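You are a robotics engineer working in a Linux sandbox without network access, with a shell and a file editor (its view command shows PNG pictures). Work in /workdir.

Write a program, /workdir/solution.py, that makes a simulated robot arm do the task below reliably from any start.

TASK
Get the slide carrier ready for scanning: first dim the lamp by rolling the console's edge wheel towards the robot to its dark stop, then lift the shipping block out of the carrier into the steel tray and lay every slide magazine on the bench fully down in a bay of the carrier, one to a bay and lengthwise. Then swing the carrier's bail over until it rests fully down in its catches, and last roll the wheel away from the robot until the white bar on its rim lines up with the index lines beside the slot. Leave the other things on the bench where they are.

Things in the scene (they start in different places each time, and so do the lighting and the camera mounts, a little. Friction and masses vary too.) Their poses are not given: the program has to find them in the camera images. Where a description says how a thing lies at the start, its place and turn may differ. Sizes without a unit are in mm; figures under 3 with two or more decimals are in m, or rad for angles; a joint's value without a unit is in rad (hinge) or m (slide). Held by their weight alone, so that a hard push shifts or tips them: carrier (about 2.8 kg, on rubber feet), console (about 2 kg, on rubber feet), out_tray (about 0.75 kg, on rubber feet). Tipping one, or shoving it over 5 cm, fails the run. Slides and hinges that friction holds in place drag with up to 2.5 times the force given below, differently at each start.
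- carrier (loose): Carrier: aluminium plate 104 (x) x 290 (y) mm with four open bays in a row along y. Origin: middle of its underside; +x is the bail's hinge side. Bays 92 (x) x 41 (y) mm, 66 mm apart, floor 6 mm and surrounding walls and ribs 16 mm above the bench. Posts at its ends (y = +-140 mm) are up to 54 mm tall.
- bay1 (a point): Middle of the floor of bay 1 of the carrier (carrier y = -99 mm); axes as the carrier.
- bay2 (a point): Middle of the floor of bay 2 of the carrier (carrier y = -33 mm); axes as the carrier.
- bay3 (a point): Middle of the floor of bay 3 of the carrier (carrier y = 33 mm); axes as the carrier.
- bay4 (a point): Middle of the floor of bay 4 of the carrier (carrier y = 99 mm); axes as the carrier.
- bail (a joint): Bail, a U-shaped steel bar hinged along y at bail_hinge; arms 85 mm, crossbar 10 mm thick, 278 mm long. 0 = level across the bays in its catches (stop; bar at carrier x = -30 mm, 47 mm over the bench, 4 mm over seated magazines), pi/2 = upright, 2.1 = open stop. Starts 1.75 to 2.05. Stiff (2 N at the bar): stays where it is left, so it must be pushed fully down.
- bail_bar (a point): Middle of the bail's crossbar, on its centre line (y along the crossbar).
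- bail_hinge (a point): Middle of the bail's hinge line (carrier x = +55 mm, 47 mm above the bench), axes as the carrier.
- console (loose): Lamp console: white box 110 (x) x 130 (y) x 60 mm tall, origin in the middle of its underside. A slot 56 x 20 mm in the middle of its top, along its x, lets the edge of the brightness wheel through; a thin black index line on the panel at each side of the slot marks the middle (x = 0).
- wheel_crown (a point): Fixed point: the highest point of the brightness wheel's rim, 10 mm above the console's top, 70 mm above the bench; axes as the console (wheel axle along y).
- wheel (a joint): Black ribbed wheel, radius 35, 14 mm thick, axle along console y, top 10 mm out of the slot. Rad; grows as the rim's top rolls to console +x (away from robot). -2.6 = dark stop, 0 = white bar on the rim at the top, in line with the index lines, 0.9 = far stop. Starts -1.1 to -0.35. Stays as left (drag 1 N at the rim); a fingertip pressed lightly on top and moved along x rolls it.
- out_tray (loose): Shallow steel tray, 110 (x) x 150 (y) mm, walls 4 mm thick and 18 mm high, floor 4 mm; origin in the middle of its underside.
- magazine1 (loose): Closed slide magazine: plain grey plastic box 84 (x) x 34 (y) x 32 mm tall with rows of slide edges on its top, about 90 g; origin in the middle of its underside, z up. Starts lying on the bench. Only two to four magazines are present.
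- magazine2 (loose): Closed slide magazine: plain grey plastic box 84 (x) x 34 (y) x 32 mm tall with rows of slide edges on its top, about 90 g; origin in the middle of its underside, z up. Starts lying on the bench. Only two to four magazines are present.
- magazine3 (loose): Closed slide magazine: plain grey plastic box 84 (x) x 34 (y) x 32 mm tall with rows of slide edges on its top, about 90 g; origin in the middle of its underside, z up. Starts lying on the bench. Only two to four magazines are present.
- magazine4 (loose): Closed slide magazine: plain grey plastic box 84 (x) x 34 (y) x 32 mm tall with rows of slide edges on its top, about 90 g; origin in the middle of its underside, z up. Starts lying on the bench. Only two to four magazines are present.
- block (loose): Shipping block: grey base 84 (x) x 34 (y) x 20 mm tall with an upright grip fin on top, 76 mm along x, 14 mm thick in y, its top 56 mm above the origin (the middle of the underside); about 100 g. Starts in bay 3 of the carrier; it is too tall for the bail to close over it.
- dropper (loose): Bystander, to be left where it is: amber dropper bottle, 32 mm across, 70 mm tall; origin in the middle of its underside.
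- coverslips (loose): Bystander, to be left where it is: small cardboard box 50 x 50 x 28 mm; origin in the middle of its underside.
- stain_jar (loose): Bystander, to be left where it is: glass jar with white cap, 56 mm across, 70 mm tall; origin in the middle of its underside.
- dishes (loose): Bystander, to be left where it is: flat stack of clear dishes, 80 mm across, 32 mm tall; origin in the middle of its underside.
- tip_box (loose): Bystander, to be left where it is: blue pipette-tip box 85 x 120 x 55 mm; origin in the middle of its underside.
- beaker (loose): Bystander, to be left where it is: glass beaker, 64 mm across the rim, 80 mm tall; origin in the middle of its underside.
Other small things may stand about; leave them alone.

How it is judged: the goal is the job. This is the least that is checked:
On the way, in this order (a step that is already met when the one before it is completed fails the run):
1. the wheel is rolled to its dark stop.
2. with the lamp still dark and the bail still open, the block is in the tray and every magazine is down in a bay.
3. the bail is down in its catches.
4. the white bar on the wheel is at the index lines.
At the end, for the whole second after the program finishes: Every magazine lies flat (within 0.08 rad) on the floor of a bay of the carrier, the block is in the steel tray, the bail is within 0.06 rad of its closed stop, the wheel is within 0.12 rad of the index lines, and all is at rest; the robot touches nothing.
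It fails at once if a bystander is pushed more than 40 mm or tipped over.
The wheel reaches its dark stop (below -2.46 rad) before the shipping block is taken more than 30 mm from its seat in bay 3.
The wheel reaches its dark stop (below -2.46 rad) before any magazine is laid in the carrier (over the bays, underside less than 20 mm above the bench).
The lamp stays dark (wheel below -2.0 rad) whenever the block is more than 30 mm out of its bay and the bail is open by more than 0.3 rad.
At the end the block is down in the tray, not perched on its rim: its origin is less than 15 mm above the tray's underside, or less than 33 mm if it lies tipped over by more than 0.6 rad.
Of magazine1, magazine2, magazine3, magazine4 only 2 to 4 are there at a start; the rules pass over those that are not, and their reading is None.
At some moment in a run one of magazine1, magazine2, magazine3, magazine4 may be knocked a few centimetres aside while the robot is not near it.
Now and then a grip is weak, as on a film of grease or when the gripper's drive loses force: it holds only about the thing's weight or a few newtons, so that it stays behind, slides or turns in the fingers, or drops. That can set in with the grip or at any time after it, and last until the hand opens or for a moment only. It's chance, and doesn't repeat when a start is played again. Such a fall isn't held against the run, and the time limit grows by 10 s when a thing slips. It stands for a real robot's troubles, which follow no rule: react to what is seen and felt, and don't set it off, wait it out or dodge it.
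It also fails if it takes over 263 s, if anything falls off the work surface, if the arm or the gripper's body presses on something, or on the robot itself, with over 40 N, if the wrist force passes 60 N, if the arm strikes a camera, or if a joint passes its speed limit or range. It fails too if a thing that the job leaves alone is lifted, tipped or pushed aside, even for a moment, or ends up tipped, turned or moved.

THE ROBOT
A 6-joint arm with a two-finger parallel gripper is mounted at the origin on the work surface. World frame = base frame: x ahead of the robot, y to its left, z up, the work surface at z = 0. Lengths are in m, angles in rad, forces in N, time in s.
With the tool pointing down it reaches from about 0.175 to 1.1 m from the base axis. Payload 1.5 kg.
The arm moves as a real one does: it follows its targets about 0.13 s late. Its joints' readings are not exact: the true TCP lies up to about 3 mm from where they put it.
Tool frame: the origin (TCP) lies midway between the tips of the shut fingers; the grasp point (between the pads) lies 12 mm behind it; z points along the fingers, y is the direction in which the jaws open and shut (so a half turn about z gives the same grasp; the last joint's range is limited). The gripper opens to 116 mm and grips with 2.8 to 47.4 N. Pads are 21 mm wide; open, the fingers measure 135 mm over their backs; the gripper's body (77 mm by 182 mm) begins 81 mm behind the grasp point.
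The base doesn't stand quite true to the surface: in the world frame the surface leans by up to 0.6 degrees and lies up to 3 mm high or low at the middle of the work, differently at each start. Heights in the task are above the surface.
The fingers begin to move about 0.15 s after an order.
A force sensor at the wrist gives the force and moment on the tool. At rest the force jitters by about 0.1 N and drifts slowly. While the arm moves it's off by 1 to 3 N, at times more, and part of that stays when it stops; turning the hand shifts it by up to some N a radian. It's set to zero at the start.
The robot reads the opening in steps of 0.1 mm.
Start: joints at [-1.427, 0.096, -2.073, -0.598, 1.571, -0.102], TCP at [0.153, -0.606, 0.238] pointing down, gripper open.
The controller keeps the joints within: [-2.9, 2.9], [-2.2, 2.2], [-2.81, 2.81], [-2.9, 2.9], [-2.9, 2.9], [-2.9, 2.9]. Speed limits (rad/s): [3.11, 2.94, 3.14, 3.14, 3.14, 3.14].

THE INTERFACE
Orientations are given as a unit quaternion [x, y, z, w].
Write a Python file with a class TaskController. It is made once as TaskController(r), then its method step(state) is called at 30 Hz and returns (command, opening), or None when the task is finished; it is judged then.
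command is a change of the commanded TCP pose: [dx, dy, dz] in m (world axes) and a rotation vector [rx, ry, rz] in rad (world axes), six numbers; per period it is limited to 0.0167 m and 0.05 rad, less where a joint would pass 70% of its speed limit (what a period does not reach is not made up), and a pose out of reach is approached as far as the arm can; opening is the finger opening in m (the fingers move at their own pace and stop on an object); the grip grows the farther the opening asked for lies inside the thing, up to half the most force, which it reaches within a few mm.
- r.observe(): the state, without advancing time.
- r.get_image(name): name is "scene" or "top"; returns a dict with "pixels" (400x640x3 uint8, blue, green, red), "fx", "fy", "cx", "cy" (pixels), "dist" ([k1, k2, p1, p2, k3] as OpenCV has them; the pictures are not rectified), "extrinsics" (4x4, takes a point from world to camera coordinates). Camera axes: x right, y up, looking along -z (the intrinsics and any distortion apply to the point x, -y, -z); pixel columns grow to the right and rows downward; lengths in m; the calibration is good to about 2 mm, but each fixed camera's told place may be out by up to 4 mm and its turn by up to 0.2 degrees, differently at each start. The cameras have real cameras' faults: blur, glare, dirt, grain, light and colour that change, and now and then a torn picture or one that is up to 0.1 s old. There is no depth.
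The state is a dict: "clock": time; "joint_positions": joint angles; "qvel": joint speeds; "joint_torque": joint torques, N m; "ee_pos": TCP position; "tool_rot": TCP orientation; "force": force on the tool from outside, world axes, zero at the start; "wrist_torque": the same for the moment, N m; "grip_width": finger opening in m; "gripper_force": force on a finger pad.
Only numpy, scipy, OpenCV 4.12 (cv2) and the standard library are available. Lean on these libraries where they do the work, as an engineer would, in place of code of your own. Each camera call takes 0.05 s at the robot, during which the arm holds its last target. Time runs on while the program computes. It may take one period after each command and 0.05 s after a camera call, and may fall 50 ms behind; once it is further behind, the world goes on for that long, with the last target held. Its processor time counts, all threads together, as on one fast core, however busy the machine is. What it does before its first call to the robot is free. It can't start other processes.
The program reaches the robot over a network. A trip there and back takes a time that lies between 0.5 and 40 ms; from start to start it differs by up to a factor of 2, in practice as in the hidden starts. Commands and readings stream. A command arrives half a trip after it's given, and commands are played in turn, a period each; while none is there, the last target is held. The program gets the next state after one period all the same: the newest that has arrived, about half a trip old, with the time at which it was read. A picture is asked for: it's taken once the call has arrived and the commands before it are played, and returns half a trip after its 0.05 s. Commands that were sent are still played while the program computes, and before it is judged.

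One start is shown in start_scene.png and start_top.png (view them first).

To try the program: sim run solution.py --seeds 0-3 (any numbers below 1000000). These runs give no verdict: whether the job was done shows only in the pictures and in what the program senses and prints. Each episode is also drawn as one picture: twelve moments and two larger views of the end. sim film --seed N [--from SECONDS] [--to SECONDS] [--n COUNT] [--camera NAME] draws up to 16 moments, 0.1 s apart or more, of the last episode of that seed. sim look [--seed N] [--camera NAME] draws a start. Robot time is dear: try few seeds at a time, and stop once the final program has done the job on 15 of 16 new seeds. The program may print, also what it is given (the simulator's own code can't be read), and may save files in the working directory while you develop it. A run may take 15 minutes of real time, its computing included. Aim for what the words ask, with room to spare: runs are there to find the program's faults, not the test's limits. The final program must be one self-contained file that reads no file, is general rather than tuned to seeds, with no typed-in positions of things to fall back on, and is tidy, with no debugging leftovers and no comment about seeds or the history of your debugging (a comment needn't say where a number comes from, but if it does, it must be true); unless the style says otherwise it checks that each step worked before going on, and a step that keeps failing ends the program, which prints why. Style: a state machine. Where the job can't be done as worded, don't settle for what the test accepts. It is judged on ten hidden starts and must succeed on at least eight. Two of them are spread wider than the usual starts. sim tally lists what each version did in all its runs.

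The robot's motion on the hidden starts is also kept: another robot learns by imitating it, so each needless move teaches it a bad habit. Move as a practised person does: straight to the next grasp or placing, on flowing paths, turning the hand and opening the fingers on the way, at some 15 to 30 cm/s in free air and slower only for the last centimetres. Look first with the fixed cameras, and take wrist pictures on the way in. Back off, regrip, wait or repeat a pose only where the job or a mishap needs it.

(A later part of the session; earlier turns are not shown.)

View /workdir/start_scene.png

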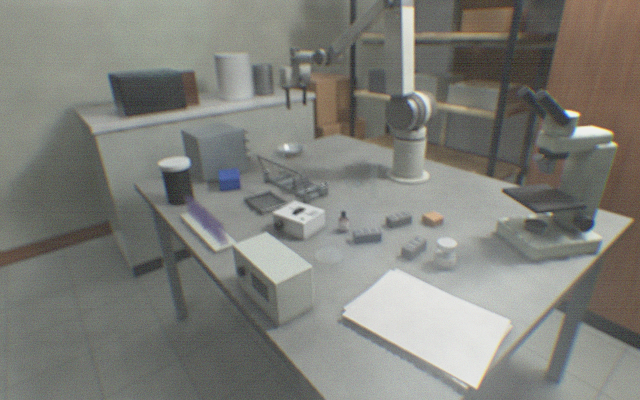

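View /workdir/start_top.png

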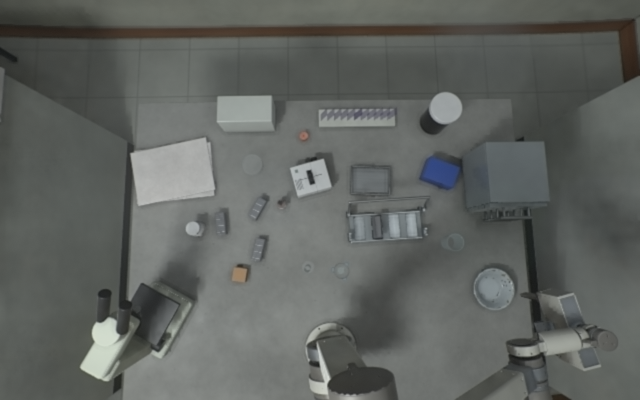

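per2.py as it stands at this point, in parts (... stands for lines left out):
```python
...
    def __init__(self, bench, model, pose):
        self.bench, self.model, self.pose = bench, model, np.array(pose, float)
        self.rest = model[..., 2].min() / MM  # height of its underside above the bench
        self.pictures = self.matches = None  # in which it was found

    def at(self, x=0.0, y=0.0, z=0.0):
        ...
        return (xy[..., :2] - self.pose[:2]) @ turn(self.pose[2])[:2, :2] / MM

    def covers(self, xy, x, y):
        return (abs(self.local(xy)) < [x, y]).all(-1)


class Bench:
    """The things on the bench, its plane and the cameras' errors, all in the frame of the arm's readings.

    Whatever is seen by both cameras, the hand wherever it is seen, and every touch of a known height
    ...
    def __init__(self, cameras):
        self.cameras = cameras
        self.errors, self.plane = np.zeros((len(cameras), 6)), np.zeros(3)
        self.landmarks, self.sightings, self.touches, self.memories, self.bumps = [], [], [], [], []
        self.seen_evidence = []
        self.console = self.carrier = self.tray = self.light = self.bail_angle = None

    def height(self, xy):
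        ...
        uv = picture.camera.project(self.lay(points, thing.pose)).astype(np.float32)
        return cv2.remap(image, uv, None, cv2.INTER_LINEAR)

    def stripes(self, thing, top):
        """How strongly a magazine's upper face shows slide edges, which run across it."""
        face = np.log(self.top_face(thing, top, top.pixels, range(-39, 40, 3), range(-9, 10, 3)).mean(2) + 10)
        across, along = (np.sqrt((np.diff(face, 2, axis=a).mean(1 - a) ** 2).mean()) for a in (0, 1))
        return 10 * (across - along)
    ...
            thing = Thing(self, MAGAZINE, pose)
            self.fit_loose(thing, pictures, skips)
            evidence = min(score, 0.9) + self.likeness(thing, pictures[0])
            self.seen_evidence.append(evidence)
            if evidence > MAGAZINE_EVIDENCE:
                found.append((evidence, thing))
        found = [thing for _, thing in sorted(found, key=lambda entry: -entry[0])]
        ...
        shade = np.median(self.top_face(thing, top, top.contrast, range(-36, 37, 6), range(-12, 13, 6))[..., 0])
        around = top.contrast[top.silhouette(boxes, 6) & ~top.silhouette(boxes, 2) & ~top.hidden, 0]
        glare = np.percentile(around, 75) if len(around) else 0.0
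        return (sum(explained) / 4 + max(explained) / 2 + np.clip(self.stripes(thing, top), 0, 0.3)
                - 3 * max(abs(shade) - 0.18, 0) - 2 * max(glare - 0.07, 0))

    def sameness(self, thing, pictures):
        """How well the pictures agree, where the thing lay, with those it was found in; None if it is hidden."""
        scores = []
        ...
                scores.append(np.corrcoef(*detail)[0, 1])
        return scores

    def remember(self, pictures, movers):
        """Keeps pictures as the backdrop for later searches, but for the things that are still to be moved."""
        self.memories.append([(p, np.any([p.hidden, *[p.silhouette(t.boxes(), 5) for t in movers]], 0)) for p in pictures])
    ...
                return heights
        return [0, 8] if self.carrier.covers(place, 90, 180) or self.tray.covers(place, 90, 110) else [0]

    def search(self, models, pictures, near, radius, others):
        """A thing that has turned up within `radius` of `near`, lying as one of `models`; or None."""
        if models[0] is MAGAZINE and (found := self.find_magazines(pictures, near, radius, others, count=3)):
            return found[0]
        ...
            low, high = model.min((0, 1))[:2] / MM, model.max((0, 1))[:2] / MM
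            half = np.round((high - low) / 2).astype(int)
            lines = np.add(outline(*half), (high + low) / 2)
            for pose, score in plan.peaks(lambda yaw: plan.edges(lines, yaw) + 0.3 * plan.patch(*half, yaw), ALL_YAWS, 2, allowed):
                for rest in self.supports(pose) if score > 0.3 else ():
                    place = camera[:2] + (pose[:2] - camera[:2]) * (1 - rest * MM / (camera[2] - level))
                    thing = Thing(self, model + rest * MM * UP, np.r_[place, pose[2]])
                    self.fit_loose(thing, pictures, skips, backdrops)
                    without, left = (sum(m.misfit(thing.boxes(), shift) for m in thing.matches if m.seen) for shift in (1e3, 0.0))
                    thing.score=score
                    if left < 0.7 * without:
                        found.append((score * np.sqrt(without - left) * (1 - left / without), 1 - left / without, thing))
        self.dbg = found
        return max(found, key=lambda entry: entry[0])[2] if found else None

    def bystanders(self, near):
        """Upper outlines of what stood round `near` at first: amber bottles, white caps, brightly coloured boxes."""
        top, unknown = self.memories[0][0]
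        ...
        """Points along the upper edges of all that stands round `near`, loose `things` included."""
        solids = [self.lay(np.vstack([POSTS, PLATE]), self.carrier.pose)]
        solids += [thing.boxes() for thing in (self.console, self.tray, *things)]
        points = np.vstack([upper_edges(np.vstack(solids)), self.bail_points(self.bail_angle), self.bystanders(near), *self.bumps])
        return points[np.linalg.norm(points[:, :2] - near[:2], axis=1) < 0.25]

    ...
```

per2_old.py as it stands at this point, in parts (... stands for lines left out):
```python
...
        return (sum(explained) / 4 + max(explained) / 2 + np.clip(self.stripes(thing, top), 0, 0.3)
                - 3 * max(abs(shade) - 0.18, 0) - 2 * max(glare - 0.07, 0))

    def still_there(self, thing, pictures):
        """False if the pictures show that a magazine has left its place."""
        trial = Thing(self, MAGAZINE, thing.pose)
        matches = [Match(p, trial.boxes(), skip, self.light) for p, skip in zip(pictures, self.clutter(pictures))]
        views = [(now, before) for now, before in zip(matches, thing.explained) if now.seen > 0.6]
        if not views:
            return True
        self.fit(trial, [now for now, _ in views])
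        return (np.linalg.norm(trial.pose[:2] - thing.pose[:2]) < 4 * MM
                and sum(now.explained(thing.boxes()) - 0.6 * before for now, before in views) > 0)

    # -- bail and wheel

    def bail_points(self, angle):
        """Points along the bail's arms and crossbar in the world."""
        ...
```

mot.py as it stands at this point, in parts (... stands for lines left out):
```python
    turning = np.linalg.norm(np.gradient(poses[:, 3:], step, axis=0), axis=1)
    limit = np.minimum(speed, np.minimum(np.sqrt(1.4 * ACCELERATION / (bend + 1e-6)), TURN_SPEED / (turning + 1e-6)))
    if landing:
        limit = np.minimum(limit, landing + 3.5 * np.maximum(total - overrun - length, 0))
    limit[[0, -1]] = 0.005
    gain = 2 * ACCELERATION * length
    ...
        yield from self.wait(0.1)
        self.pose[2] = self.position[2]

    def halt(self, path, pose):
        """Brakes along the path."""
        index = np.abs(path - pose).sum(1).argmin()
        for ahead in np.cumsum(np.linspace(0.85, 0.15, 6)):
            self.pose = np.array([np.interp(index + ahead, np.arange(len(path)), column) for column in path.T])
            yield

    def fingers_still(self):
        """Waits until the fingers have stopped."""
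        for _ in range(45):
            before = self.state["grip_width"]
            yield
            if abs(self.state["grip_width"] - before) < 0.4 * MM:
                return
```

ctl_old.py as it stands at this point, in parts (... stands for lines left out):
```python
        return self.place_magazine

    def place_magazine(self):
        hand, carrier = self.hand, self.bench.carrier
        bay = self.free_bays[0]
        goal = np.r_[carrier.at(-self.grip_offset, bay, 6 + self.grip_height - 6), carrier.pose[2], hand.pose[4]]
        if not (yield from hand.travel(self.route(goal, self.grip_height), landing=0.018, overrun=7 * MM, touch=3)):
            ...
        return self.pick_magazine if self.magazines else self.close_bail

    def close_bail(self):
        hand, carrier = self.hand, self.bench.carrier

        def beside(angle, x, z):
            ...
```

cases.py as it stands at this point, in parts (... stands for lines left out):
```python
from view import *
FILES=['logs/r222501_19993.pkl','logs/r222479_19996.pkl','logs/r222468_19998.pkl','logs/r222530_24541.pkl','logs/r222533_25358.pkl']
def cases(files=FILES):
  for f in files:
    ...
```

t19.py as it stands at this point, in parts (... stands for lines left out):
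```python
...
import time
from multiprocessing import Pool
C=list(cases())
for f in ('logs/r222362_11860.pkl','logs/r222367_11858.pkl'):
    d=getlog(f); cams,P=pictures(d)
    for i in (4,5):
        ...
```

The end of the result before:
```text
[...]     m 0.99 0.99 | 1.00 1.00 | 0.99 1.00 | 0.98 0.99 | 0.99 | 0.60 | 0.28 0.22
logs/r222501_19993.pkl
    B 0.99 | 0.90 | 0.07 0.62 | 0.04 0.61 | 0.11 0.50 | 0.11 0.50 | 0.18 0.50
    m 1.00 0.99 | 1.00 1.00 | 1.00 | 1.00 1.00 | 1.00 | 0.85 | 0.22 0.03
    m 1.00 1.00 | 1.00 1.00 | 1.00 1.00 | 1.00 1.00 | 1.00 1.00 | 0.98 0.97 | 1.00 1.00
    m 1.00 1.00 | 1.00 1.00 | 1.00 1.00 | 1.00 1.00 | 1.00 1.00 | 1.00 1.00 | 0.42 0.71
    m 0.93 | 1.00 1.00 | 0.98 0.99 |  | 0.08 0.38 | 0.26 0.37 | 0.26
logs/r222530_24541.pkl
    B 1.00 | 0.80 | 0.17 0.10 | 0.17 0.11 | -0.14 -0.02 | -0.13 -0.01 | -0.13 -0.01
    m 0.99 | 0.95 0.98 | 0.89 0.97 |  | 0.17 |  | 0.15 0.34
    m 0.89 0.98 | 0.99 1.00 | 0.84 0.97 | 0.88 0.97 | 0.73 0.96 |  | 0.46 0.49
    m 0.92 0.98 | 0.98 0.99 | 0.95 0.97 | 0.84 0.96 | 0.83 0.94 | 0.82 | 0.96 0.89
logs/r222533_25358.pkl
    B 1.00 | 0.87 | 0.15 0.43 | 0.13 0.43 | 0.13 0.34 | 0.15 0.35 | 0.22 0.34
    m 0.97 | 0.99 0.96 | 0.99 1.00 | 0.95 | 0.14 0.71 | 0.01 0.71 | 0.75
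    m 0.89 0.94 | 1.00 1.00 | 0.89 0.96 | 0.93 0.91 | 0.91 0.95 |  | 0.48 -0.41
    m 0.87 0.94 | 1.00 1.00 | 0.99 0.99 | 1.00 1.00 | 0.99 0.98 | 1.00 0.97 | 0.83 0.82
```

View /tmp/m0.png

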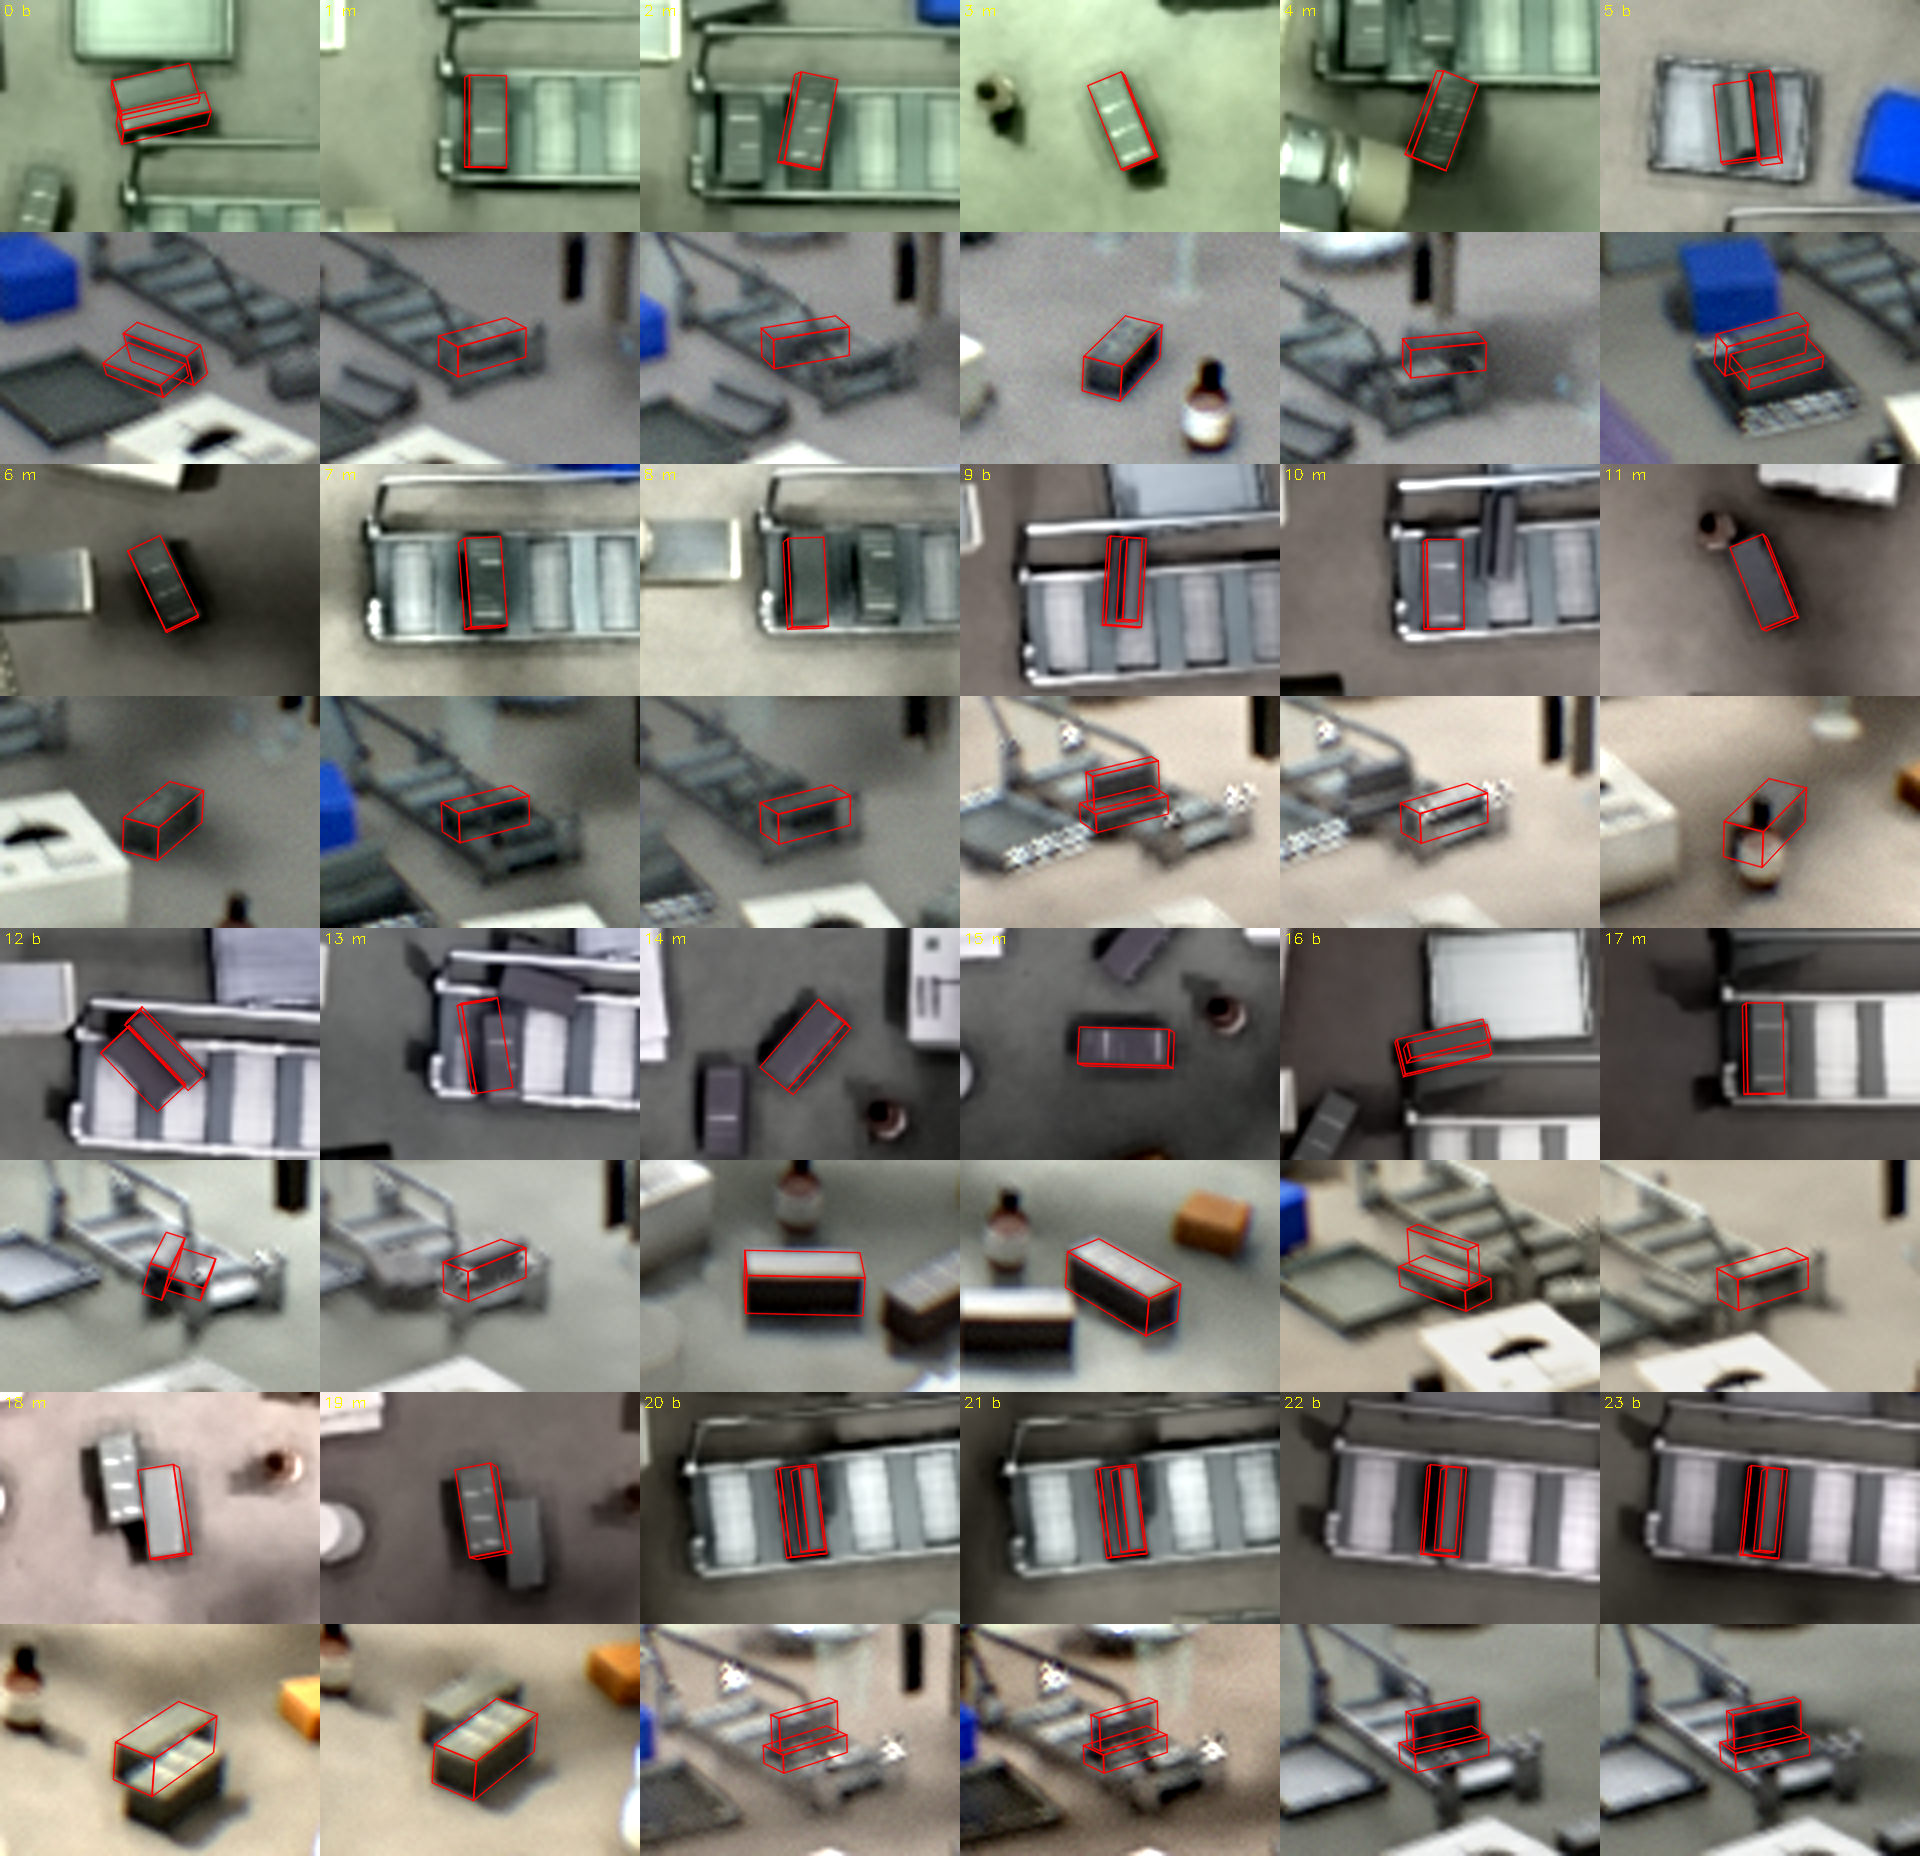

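```bash
cd /workdir && python3 - <<'E'
def between(a,b,new):
    global s
    i=s.index(a); j=s.index(b,i); s=s[:i]+new+s[j:]
def rep(a,b):
    global s
    assert a in s,a
    s=s.replace(a,b,1)
s=open('per2.py').read()
between('    def sameness(','    def remember(','''    def still_there(self, thing, pictures):
        """False if the pictures differ, where the thing lay, from those it was found in."""
        for before, now, skip in zip(thing.pictures, pictures, self.clutter(pictures)):
            patch = now.silhouette(thing.boxes(), 2)
            clear = patch & ~skip & ~before.hidden
            if np.count_nonzero(clear) > 0.6 * np.count_nonzero(patch):
                greys = [np.ascontiguousarray(picture.relative[..., 0]) for picture in (before, now)]
                detail = [(cv2.GaussianBlur(grey, (0, 0), 0.9) - cv2.GaussianBlur(grey, (0, 0), 3))[clear] for grey in greys]
                if np.corrcoef(*detail)[0, 1] < 0.7:
                    return False
        return True

''')
rep('''    def stripes(self, thing, top):
        """How strongly a magazine's upper face shows slide edges, which run across it."""
        face = np.log(self.top_face(thing, top, top.pixels, range(-39, 40, 3), range(-9, 10, 3)).mean(2) + 10)''','''    def stripes(self, thing, reach=39):
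        """How strongly a magazine's upper face shows slide edges, which run across it."""
        top = thing.pictures[0]
        face = np.log(self.top_face(thing, top, top.pixels, range(-reach, reach + 1, 3), range(-9, 10, 3)).mean(2) + 10)''')
rep("self.stripes(thing, top)","self.stripes(thing)")
rep('''near, radius, others):
        """A thing that has turned up within `radius` of `near`, lying as one of `models`; or None."""''','''near, radius, others, decoys=()):
        """A thing that has turned up within `radius` of `near`, lying as one of `models`; or None.
        `others` are the other loose things, `decoys` earlier findings that proved false."""''')
rep("ALL_YAWS, 2, allowed","ALL_YAWS, 2 + len(decoys), allowed")
between('                    thing.score=score','    def bystanders','''                    if left < 0.7 * without and not any(thing.resembles(decoy) for decoy in decoys):
                        found.append((score * np.sqrt(without - left) * (1 - left / without), thing))
        return max(found, key=lambda entry: entry[0])[1] if found else None

    def free_spot(self, near, others):
        """A place round `near` with plain bench on all sides."""
        top, unknown = self.memories[0][0]
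        plan = Plan(top, 20 * MM + self.plane[0], unknown, cells_round(near, 0.3), faintest=0.02)
        taken = [(self.carrier, 100, 150), (self.tray, 55, 75), (self.console, 55, 65), *[(other, 45, 25) for other in others]]
        taken = [thing.covers(plan.grid, x, y) for thing, x, y in taken]
        taken += [plan.busy > 0.5, plan.clear * plan.colour[..., 0] > 0.15]
        space = cv2.distanceTransform((~np.any(taken, 0)).view(np.uint8), cv2.DIST_L2, 5) * CELL
        score = np.minimum(space, 0.1) - 0.1 * np.linalg.norm(plan.grid - near[:2], axis=2)
        score[~plan.within(near, 0.2) | plan.within(np.zeros(2), 0.42)] = -1
        place = plan.grid.reshape(-1, 2)[score.argmax()]
        return np.r_[place, self.height(place)]

''')
rep('''        return (abs(self.local(xy)) < [x, y]).all(-1)
''','''        return (abs(self.local(xy)) < [x, y]).all(-1)

    def resembles(self, other):
        return self.covers(other.pose, 8, 8) and np.allclose(self.model[..., 1], other.model[..., 1])
''')
rep('''        self.pictures = self.matches''','''        self.upright = True
        self.pictures = self.matches''')
rep("self.touches, self.memories, self.bumps = [], [], [], [], []","self.touches, self.memories = [], [], [], []")
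rep(", *self.bumps])","])")
rep("            self.seen_evidence.append(evidence)\n","")
rep("        self.seen_evidence = []\n","")
open('per2.py','w').write(s)

s=open('mot.py').read()
rep('''        limit = np.minimum(limit, landing + 3.5 * np.maximum(total - overrun - length, 0))''','''        to_go = np.maximum(total - overrun - length, 0)
        limit = np.minimum(limit, landing + 1.9 * to_go + 25 * to_go ** 2)''')
between('    def halt(self','    def fingers_still','''    def halt(self, path, pose):
        """Brakes along the path; but at once if it leads down, where a fallen load may lie."""
        if self.position[2] > pose[2] + 1.5 * MM:
            self.pose[:3] = self.position + 5 * MM * UP
            yield from self.wait(0.2)
            return
        index = np.abs(path - pose).sum(1).argmin()
        for ahead in np.cumsum(np.linspace(0.85, 0.15, 6)):
            self.pose = np.array([np.interp(index + ahead, np.arange(len(path)), column) for column in path.T])
            yield

''')
open('mot.py','w').write(s)

s=open('ctl.py').read()
between('def room(','def nearest_yaw','''def room(pose, opening, obstacles):
    """Least distance (mm) from obstacle points to what the hand and its load sweep, moving along the fingers."""
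    local = orientation(pose).inv().apply(obstacles - pose[:3]) / MM
    overhead = obstacles[:, 2] > 85 * MM
    parts = ((local, 55, [FINGER, opening / 2 + 9.5, 55]), (local[overhead], 55, [44, opening / 2, 55]), (local, 153, [30, 91, 50]))
    return min(np.linalg.norm(np.maximum(abs(points + [0, 0, behind]) - half, 0), axis=1).min(initial=99)
               for points, behind, half in parts)


def best_grasp(thing, obstacles, width, height, yaw, options):
    """The first of `options` (lean, offset along the fingers' x, spare opening, offset along their y) to
    have ample room, or failing that the one with the most."""
    grasps = []
    for lean, along, spare, across in options:
        tips = thing.at(z=thing.rest + height + 8 * abs(np.sin(lean))) + turn(yaw) @ [along * MM, across * MM, 0]
        pose = np.r_[tips, yaw, lean]
        grasps.append(Grasp(pose, width + spare, width, min(room(pose, width + spare, obstacles), spare / 2 - across)))
        if grasps[-1].room >= AMPLE:
            break
    return max(grasps, key=lambda grasp: round(grasp.room))


''')
rep("15.5, 38  #","15.5, 32  #")
rep('''TRIES = 5''','''ROLL = 1.1  # turned by this much, a magazine set down falls onto its next face
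LEANS = (0, -0.3, 0.3, -0.6, 0.6)
TRIES = 5''')
between('        self.magazines, self.seated, self.homes','        self.failures','''        self.magazines, self.seated, self.decoys, self.free_bays = [], [], [], list(BAYS)
        self.home = self.usual_stripes = None  # of the magazines as first seen
        self.held = self.pick_place = None  # the middle of the load in the hand's axes; where it was taken
        self.bend = 0.06
        self.roll, self.rolling = 0.0, False
        self.lost_at, self.stayed = None, False
''')
between('        fallbacks =','    # -- helpers','''        fallbacks = {self.pick_block: self.find_block, self.place_block: self.find_block, self.check_wheel: self.set_wheel}
        fallbacks |= dict.fromkeys((self.pick_magazine, self.place_magazine, self.shift_magazine, self.feel_magazine), self.find_magazine)
        state = self.survey
        while state:
            try:
                state = yield from state()
            except Mishap as mishap:
                self.say(f"{state.__name__}: {mishap}")
                step = state, len(self.seated)
                self.failures[step] += 1
                if state in fallbacks:
                    self.lost_at = self.hand.position
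                self.stayed = isinstance(mishap, Dropped) and np.linalg.norm(self.lost_at - self.pick_place) < 0.05
                yield from self.back_off()
                if self.failures[step] >= TRIES:
                    self.say(f"giving up: {state.__name__} failed {TRIES} times")
                    return
                if not self.hand.held_width:
                    state = fallbacks.get(state, state)
        self.say("done")

''')
between('        way = [self.above(place, height)','    # -- grasping','''        way = [self.above(place, height) for place in places]
        first = self.way_out(height) if start[2] < way[0][2] else []
        last = [] if goal[2] > way[-1][2] else [way[-1] if hang else self.along_fingers(goal, height)]
        return [*first, *way[1:-1], *last, goal]

    def along_fingers(self, pose, mm):
        """The pose reached by drawing back along the fingers to `mm` above the bench."""
        back = orientation(pose).apply(UP)
        return pose + np.r_[back * (self.above(pose, mm)[2] - pose[2]) / back[2], 0, 0]

    def way_out(self, mm):
        """Way up to `mm` above the bench: clear of a bay's walls first, then back along the fingers."""
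        clear = self.hand.pose + np.r_[12 * MM * UP, 0, 0]
        return [clear, self.along_fingers(clear, mm)] if clear[4] and clear[2] < (mm - 20) * MM else [self.above(clear, mm)]

    def back_off(self):
        """After a mishap: lets go of a load that is near the ground, and draws back from any contact."""
        hand = self.hand
        if hand.held_width and self.altitude() + self.held_middle(hand.pose)[2] / MM < 60:
            yield from self.release(hand.held_width / MM + 14)
        if self.bench and (self.altitude() < 60 or np.linalg.norm(hand.force) > 3):
            with contextlib.suppress(Mishap):
                yield from hand.travel([self.along_fingers(hand.pose, self.altitude() + 25)], speed=0.15)

''')
between('    def side_grasp','    def take(','''    def side_grasp(self, thing, obstacles, width, height):
        """A grasp across the thing: off its middle, or leaning, if something is in the way."""
        # A finger that gets there first pushes a thing on the open bench square with the pads.
        openings = ((22, 0 if thing.rest else 3.5), (14, 0), (8, 0))
        options = [(lean / 10, along, *opening) for along in (0, -13, 13, -26, 26) for opening in openings for lean in range(-6, 7)]
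        options.sort(key=lambda o: abs(o[0]) / 0.1 + 20 * (o[0] > 0) + abs(o[1]) / 11 - o[2] / 3)
        return best_grasp(thing, obstacles, width, height, nearest_yaw(thing.pose[2], self.bench.carrier.pose[2]), options)

    def end_grasp(self, thing, obstacles, height, leans):
        options = [(lean, 0, spare, 0) for spare in (18, 10) for lean in leans]
        return best_grasp(thing, obstacles, 84, height, nearest_yaw(thing.pose[2] + np.pi / 2, self.hand.pose[3]), options)

''')
rep('''        path = self.route(grasp.pose)
        if len(path) < 3:
            hand.opening = grasp.opening * MM
            yield from hand.wait(0.2)
        contact = yield from hand.travel(path, self.bend, landing=0.03, overrun=19 * MM, touch=4, most=8,
''','''        if np.linalg.norm(grasp.pose[:2] - hand.pose[:2]) < 0.1:
            hand.opening = grasp.opening * MM
            yield from hand.wait(0.23)
            yield from hand.fingers_still()
        depth = thing.boxes()[..., 2].max() - grasp.pose[2]
        contact = yield from hand.travel(self.route(grasp.pose), self.bend, landing=0.035, overrun=depth + 2 * MM, touch=4, most=8,
''')
rep('''            yield from self.release(grasp.opening)
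            raise Mishap(f"the fingers shut''','''            self.decoys.append(thing)
            yield from self.release(grasp.opening)
            raise Mishap(f"the fingers shut''')
rep('''        self.held = orientation(hand.pose).inv().apply(thing.at(z=thing.rest + 16) - hand.position) * [1, 0, 1]
''','''        self.held = orientation(hand.pose).inv().apply(thing.at(z=thing.rest + 16) - hand.position) * [1, 0, 1]
        thing.pose[:2] = (hand.position + self.held_middle(hand.pose))[:2]
        self.decoys = []
''')
rep("landing=0.013, overrun=(clear + 5)","landing=0.016, overrun=(clear + 5)")
rep("self.mishap, self.lost_at = None, magazine.at()","self.lost_at, self.stayed = magazine.at(), False")
between('    def relocate(','        bearing = ','''    def relocate(self, thing, models):
        """Moves the arm out of the cameras' way and finds a thing again. Returns it and the pictures."""
        hand, bench, near = self.hand, self.bench, self.lost_at
''')
rep("((first, 0.13), (-first, 0.3))","((first, 0.17), (-first, 0.3))")
rep("near, radius, self.others(thing))","near, radius, self.others(thing), self.decoys)")
rep('''        raise Mishap("it is nowhere''','''        self.decoys = []
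        raise Mishap("it is nowhere''')
rep('''        self.homes = [magazine.pose for magazine in self.magazines]
''','''        self.home = np.mean([magazine.pose for magazine in self.magazines], 0)
        self.usual_stripes = np.median([bench.stripes(magazine, 33) for magazine in self.magazines])
''')
rep("        bench.rate(self.block, pictures)\n","")
# wheel
between('    def stroke(','        phase = ','''    def touch_wheel(self, u):
        """Sets the fingertip on the rim, `u` mm from its crown."""
        hand, landing = self.hand, self.wheel_pose(u, -8)
        if np.linalg.norm(hand.pose[:2] - landing[:2]) < 0.07:
            path = [self.above(hand.pose, 80), self.above(landing, 80), landing]
        else:
            path = self.route(landing)
        contact = yield from hand.travel(path, landing=0.02, overrun=9 * MM, touch=2.0, opening=0.0)
        if self.wheel_angle is None and len(path) != 0 and not self.bench.knows_hand():
            yield from hand.wait(0.03)
            self.calibrate(self.look())
        if not contact or contact.firm is None:
            raise Mishap("the fingertip did not meet the wheel")

    def stroke(self, way, amount=np.inf):
        """Rolls the wheel with one stroke towards console +x (way = 1) or -x (-1), by `amount` rad at most.
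        Returns how far it rolled and whether it met its stop."""
        hand, console = self.hand, self.bench.console
        u = console.local(hand.pose)[0]
        offset = np.r_[hand.pose[:2], hand.position[2] - 1.3 * MM, hand.pose[3:]] - self.wheel_pose(u)
''')
rep("self.wheel_angle is None and len(path) != 0 and not self.bench.knows_hand()","not self.bench.touches")
rep('''            offset += np.clip''','''            offset[2] += np.clip''')
rep("self.wheel_pose(u) + np.r_[0, 0, offset - sag, 0, 0]","self.wheel_pose(u) + offset - np.r_[sag * UP, 0, 0]")
between('    def dim_lamp','    def check_wheel','''    def dim_lamp(self):
        total = 0.0
        # The first landing is made with the cameras not yet calibrated, so it keeps nearer to the crown.
        for start in (20, STROKE, STROKE, STROKE):
            yield from self.touch_wheel(start)
            rolled, stopped = yield from self.stroke(-1)
            total += rolled
            if stopped and total > 1.3:
                self.wheel_angle = WHEEL_DARK
                self.say(f"the wheel met its dark stop after {total:.2f} rad")
                self.block.pose[:2] = self.bench.carrier.at(0, BLOCK_BAY)[:2]
                return self.pick_block
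        raise Mishap("the wheel's dark stop was not felt")

    def set_wheel(self):
        for _ in range(4):
            way, amount = -np.sign(self.wheel_angle), abs(self.wheel_angle)
            travel = amount * WHEEL_RADIUS
            yield from self.touch_wheel(-way * min(max(travel - FINGER, travel / 2), STROKE))
            rolled, _ = yield from self.stroke(way, amount)
            self.wheel_angle += way * rolled
            if abs(self.wheel_angle) < 0.1:
                break
        return self.check_wheel

''')
rep("MAGAZINE_GRIP, (0, -0.3, 0.3, -0.6, 0.6))","MAGAZINE_GRIP, LEANS)")
between('        goal = self.pose_to_rest(tray','        # If the bail overhangs','''        tilt = abs(hand.pose[4])
        goal = self.pose_to_rest(tray.at(z=4), tray.pose[2], 0)
        hang = 16 - self.held_middle(goal)[2] / MM + 30 * tilt
''')
rep("path = [self.above(hand.pose, HIGH_FLIGHT + hang), self.above(outside","path = [*self.way_out(HIGH_FLIGHT + hang), self.above(outside")
rep("self.lower([*path, goal], 4)","self.lower([*path, goal], 7 + 35 * tilt, touch=9 if tilt else 3.5)")
rep('''    def find_block(self):
''','''    def find_block(self):
        if self.stayed:
            return self.pick_block
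''')
rep("if self.block.rest < 5 and self.bench.tray.covers(self.block.boxes(), 56, 76).all():","if self.bench.tray.covers(self.block.boxes(), 53, 73).all():")
between('    def pick_magazine','    def place_magazine','''    def pick_magazine(self):
        magazine = self.magazines[0]
        obstacles = self.bench.obstacles(magazine.pose, self.others(magazine))
        height = MAGAZINE_GRIP
        if magazine.rest < 6 and self.bench.carrier.covers(magazine.pose, 90, 180):
            height += 6 - magazine.rest
        grasp, self.rolling = self.side_grasp(magazine, obstacles, 34, height), False
        if not magazine.upright and not magazine.rest:
            other = self.end_grasp(magazine, obstacles, 8, [self.roll / 2] if self.roll else [-ROLL / 2, ROLL / 2])
            if other.room > 3:
                grasp, self.roll, self.rolling = other, 2 * other.pose[4], True
        if grasp.room < 2.5:
            other = self.end_grasp(magazine, obstacles, height, LEANS)
            grasp = other if other.room > grasp.room + 1 else grasp
        self.say(f"grasp {(magazine.local(grasp.pose)).round()} {grasp[1:]} lean {grasp.pose[4]}")
        width = yield from self.take(magazine, grasp, obstacles)
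        self.say(f"width {width:.1f}")
        magazine.upright &= width > 33
        if magazine.upright and grasp.width == 34 and grasp.pose[4] <= 0:
            return self.place_magazine
        return self.shift_magazine

''')
rep("        magazine, axes = self.magazines[0], turn(carrier.pose[2])","        axes = turn(carrier.pose[2])")
rep("        hand, bench, carrier = self.hand, self.bench, self.bench.carrier\n        axes","        hand, carrier = self.hand, self.bench.carrier\n        axes")
rep('''        self.free_bays.remove(bay)
''','''        self.free_bays.remove(bay)
        self.roll, self.decoys = 0.0, []
''')
between('    def shift_magazine','    # -- states: the bail','''    def shift_magazine(self):
        """Sets down a magazine that cannot go into a bay as it is held, rolling it over if it is held for that."""
        hand, magazine = self.hand, self.magazines[0]
        step = self.shift_magazine, len(self.seated)
        self.failures[step] += 1
        spot = self.bench.free_spot(self.home, self.others(magazine))
        goal = self.pose_to_rest(spot, hand.pose[3], hand.pose[4] - self.rolling * self.roll)
        self.say("rolling the magazine over" if self.rolling else "moving the magazine to where there is room")
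        yield from self.lower(self.route(goal, 25), 12)
        yield from self.release(hand.held_width / MM + 16)
        if self.failures[step] > TRIES:
            raise Mishap("it still cannot be taken the right way")
        self.lost_at, self.stayed = spot, False
        return self.find_magazine

    def find_magazine(self):
        if self.stayed:
            return self.pick_magazine
        magazine, _ = yield from self.relocate(self.magazines[0], [MAGAZINE])
        magazine.upright = self.bench.stripes(magazine, 33) > 0.35 * self.usual_stripes
        self.magazines[0] = magazine
        self.say(f"magazine found {self.bench.carrier.local(magazine.pose).round()} {magazine.rest} {self.bench.stripes(magazine, 33):.2f} of {self.usual_stripes:.2f}")
        return self.feel_magazine if magazine.upright and self.bay_under(magazine) else self.pick_magazine

    def bay_under(self, magazine):
        carrier = self.bench.carrier
        x, y = carrier.local(magazine.pose)
        askew = nearest_yaw(magazine.pose[2], carrier.pose[2]) - carrier.pose[2]
        return next((bay for bay in self.free_bays if abs(x) < 8 and abs(y - bay) < 8 and abs(askew) < 0.15), None)

    def feel_magazine(self):
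        """Touches the top of a magazine that lies over a bay, to learn whether it is down in it."""
        hand, bench, magazine = self.hand, self.bench, self.magazines[0]
        goal = np.r_[magazine.at(z=34), bench.carrier.pose[2], 0]
        contact = yield from hand.travel(self.route(goal), landing=0.018, overrun=15 * MM, touch=4, opening=0.0)
        if not contact or contact.firm is None:
            self.decoys.append(magazine)
            raise Mishap("there was nothing to be felt")
        rest = (contact.firm - magazine.at(z=32)[2]) / MM
        self.say(f"felt {rest:.1f}")
        yield from hand.travel([hand.pose + np.r_[15 * MM * UP, 0, 0]])
        if rest < 8.5:
            self.note_seated(self.bay_under(magazine))
            return self.next_magazine(self.look())
        magazine.model, magazine.rest = MAGAZINE + rest * MM * UP, rest
        return self.pick_magazine

''')
open('ctl.py','w').write(s)
E
sh mk.sh; cat > t21.py <<'E'
# does a sighting of the hand at the start pose bring the console nearer to its final place?
from view import *
import glob
np.set_printoptions(precision=1,suppress=True,linewidth=220)
R=[]
for f in ['r220803_29070','r220806_29066','r221997_6590','r222008_6592','r222020_6593','r222501_19993','r222479_19996','r222468_19998','r222530_24541','r222533_25358','r222362_11860','r222367_11858']:
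    d=getlog('logs/%s.pkl'%f); cams,P=pictures(d,False); b=Bench(cams); b.find_fixtures(*P[0][0]); M=b.find_magazines(P[0][0])
    for m in M: b.enrol(m,m.matches)
    b.adjust(); e0=(b.console.pose-d['poses'][0])[:2]*1e3; n=len(b.sightings)
    b.sight_hand(P[0][0]); b.adjust(); e1=(b.console.pose-d['poses'][0])[:2]*1e3
    b.remember(P[0][0],M); home=np.mean([m.pose for m in M],0)
    print(f,e0,e1,len(b.sightings)-n,'stripes',np.array([b.stripes(m,33) for m in M])*100,b.free_spot(home,M[1:])*1e3); R.append(np.r_[e0,e1])
print(np.sqrt(np.mean(np.square(R),0)))
from cases import cases
for i,(b,c,pics,oth) in enumerate(cases()):
    if c['kind']=='m':
        r=b.search([MAGAZINE],pics,c['near'],.17,oth); print(i,'%.2f'%b.stripes(r,33),end=' | ')
E
export OMP_NUM_THREADS=1 OPENBLAS_NUM_THREADS=1; python3 t21.py; python3 t17.py
```

```text
r220803_29070 [1.5 3.7] [ 1.6 -0. ] 2 stripes [66.4 57.5 48. ] [369.  203.   -0.5]
r220806_29066 [-1.7 -0.9] [-0.8 -1.2] 2 stripes [35.8 40.6 20.4] [399.  170.    1.3]
r221997_6590 [-3.7 -4.7] [-1.4 -1.3] 2 stripes [40.6 46.3] [504.  329.    0.6]
r222008_6592 [ 0.7 -1. ] [ 0.1 -1.4] 2 stripes [48.3 57.7 54.7] [495.  104.   -0.8]
r222020_6593 [2.5 4.2] [0.9 1.9] 2 stripes [36.7 28.6] [405.  113.   -1.8]
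r222501_19993 [1.9 2.3] [ 0.7 -1.4] 2 stripes [23.6 32.4 37.3 33.1] [414.  101.    2.1]
r222479_19996 [-1.  -2.2] [-1.1 -1.3] 2 stripes [36.3 32.1 31.8] [318.  401.   -0.9]
r222468_19998 [ 0.3 -3.2] [-0. -3.] 2 stripes [44.2 31.5] [327.  389.   -2.1]
r222530_24541 [-4.6 -5.1] [-1.9 -2.1] 2 stripes [47.7 52.8 48.8] [426.   83.    0.4]
r222533_25358 [-7.1  1.5] [-2.   0.3] 2 stripes [26.2 30.5 27.2] [402.  122.   -1.6]
r222362_11860 [-1.7  4.1] [-0.8 -1. ] 2 stripes [37.  50.5] [417.  152.    0.7]
r222367_11858 [-4.9 -0.8] [-4.2 -1.9] 2 stripes [44.5 55.8] [420.   35.    0.5]
[3.3 3.2 1.7 1.6]
1 0.37 | 2 0.28 | 3 0.29 | 4 0.19 | 6 0.34 | 7 0.64 | 8 0.05 | 10 0.35 | 11 -0.03 | 13 -0.10 | 14 -0.02 | 15 0.37 | 17 0.24 | 18 -0.02 | 19 0.37 | 2 [('34', '[0.0, 3.0]', '56', '-0.1', '7.5', '0.009')]
8 [('34', '[-13.0, 4.0]', '56', '0.0', '7.5', '0.009')]
11 [('34', '[-26.0, 3.0]', '56', '0.0', '7.5', '0.008')]
15 [('34', '[-13.0, 4.0]', '56', '0.0', '7.2', '0.008')]
23 [('34', '[-0.0, 3.0]', '56', '-0.2', '7.5', '0.012')]
35 [('34', '[26.0, 3.0]', '56', '0.0', '7.5', '0.007')]
48 [('34', '[-0.0, 3.0]', '56', '-0.1', '7.5', '0.009')]
49 [('34', '[-26.0, 3.0]', '56', '-0.1', '7.5', '0.009')]
50 [('34', '[0.0, 3.0]', '56', '-0.5', '7.5', '0.011')]
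0.007714208
```

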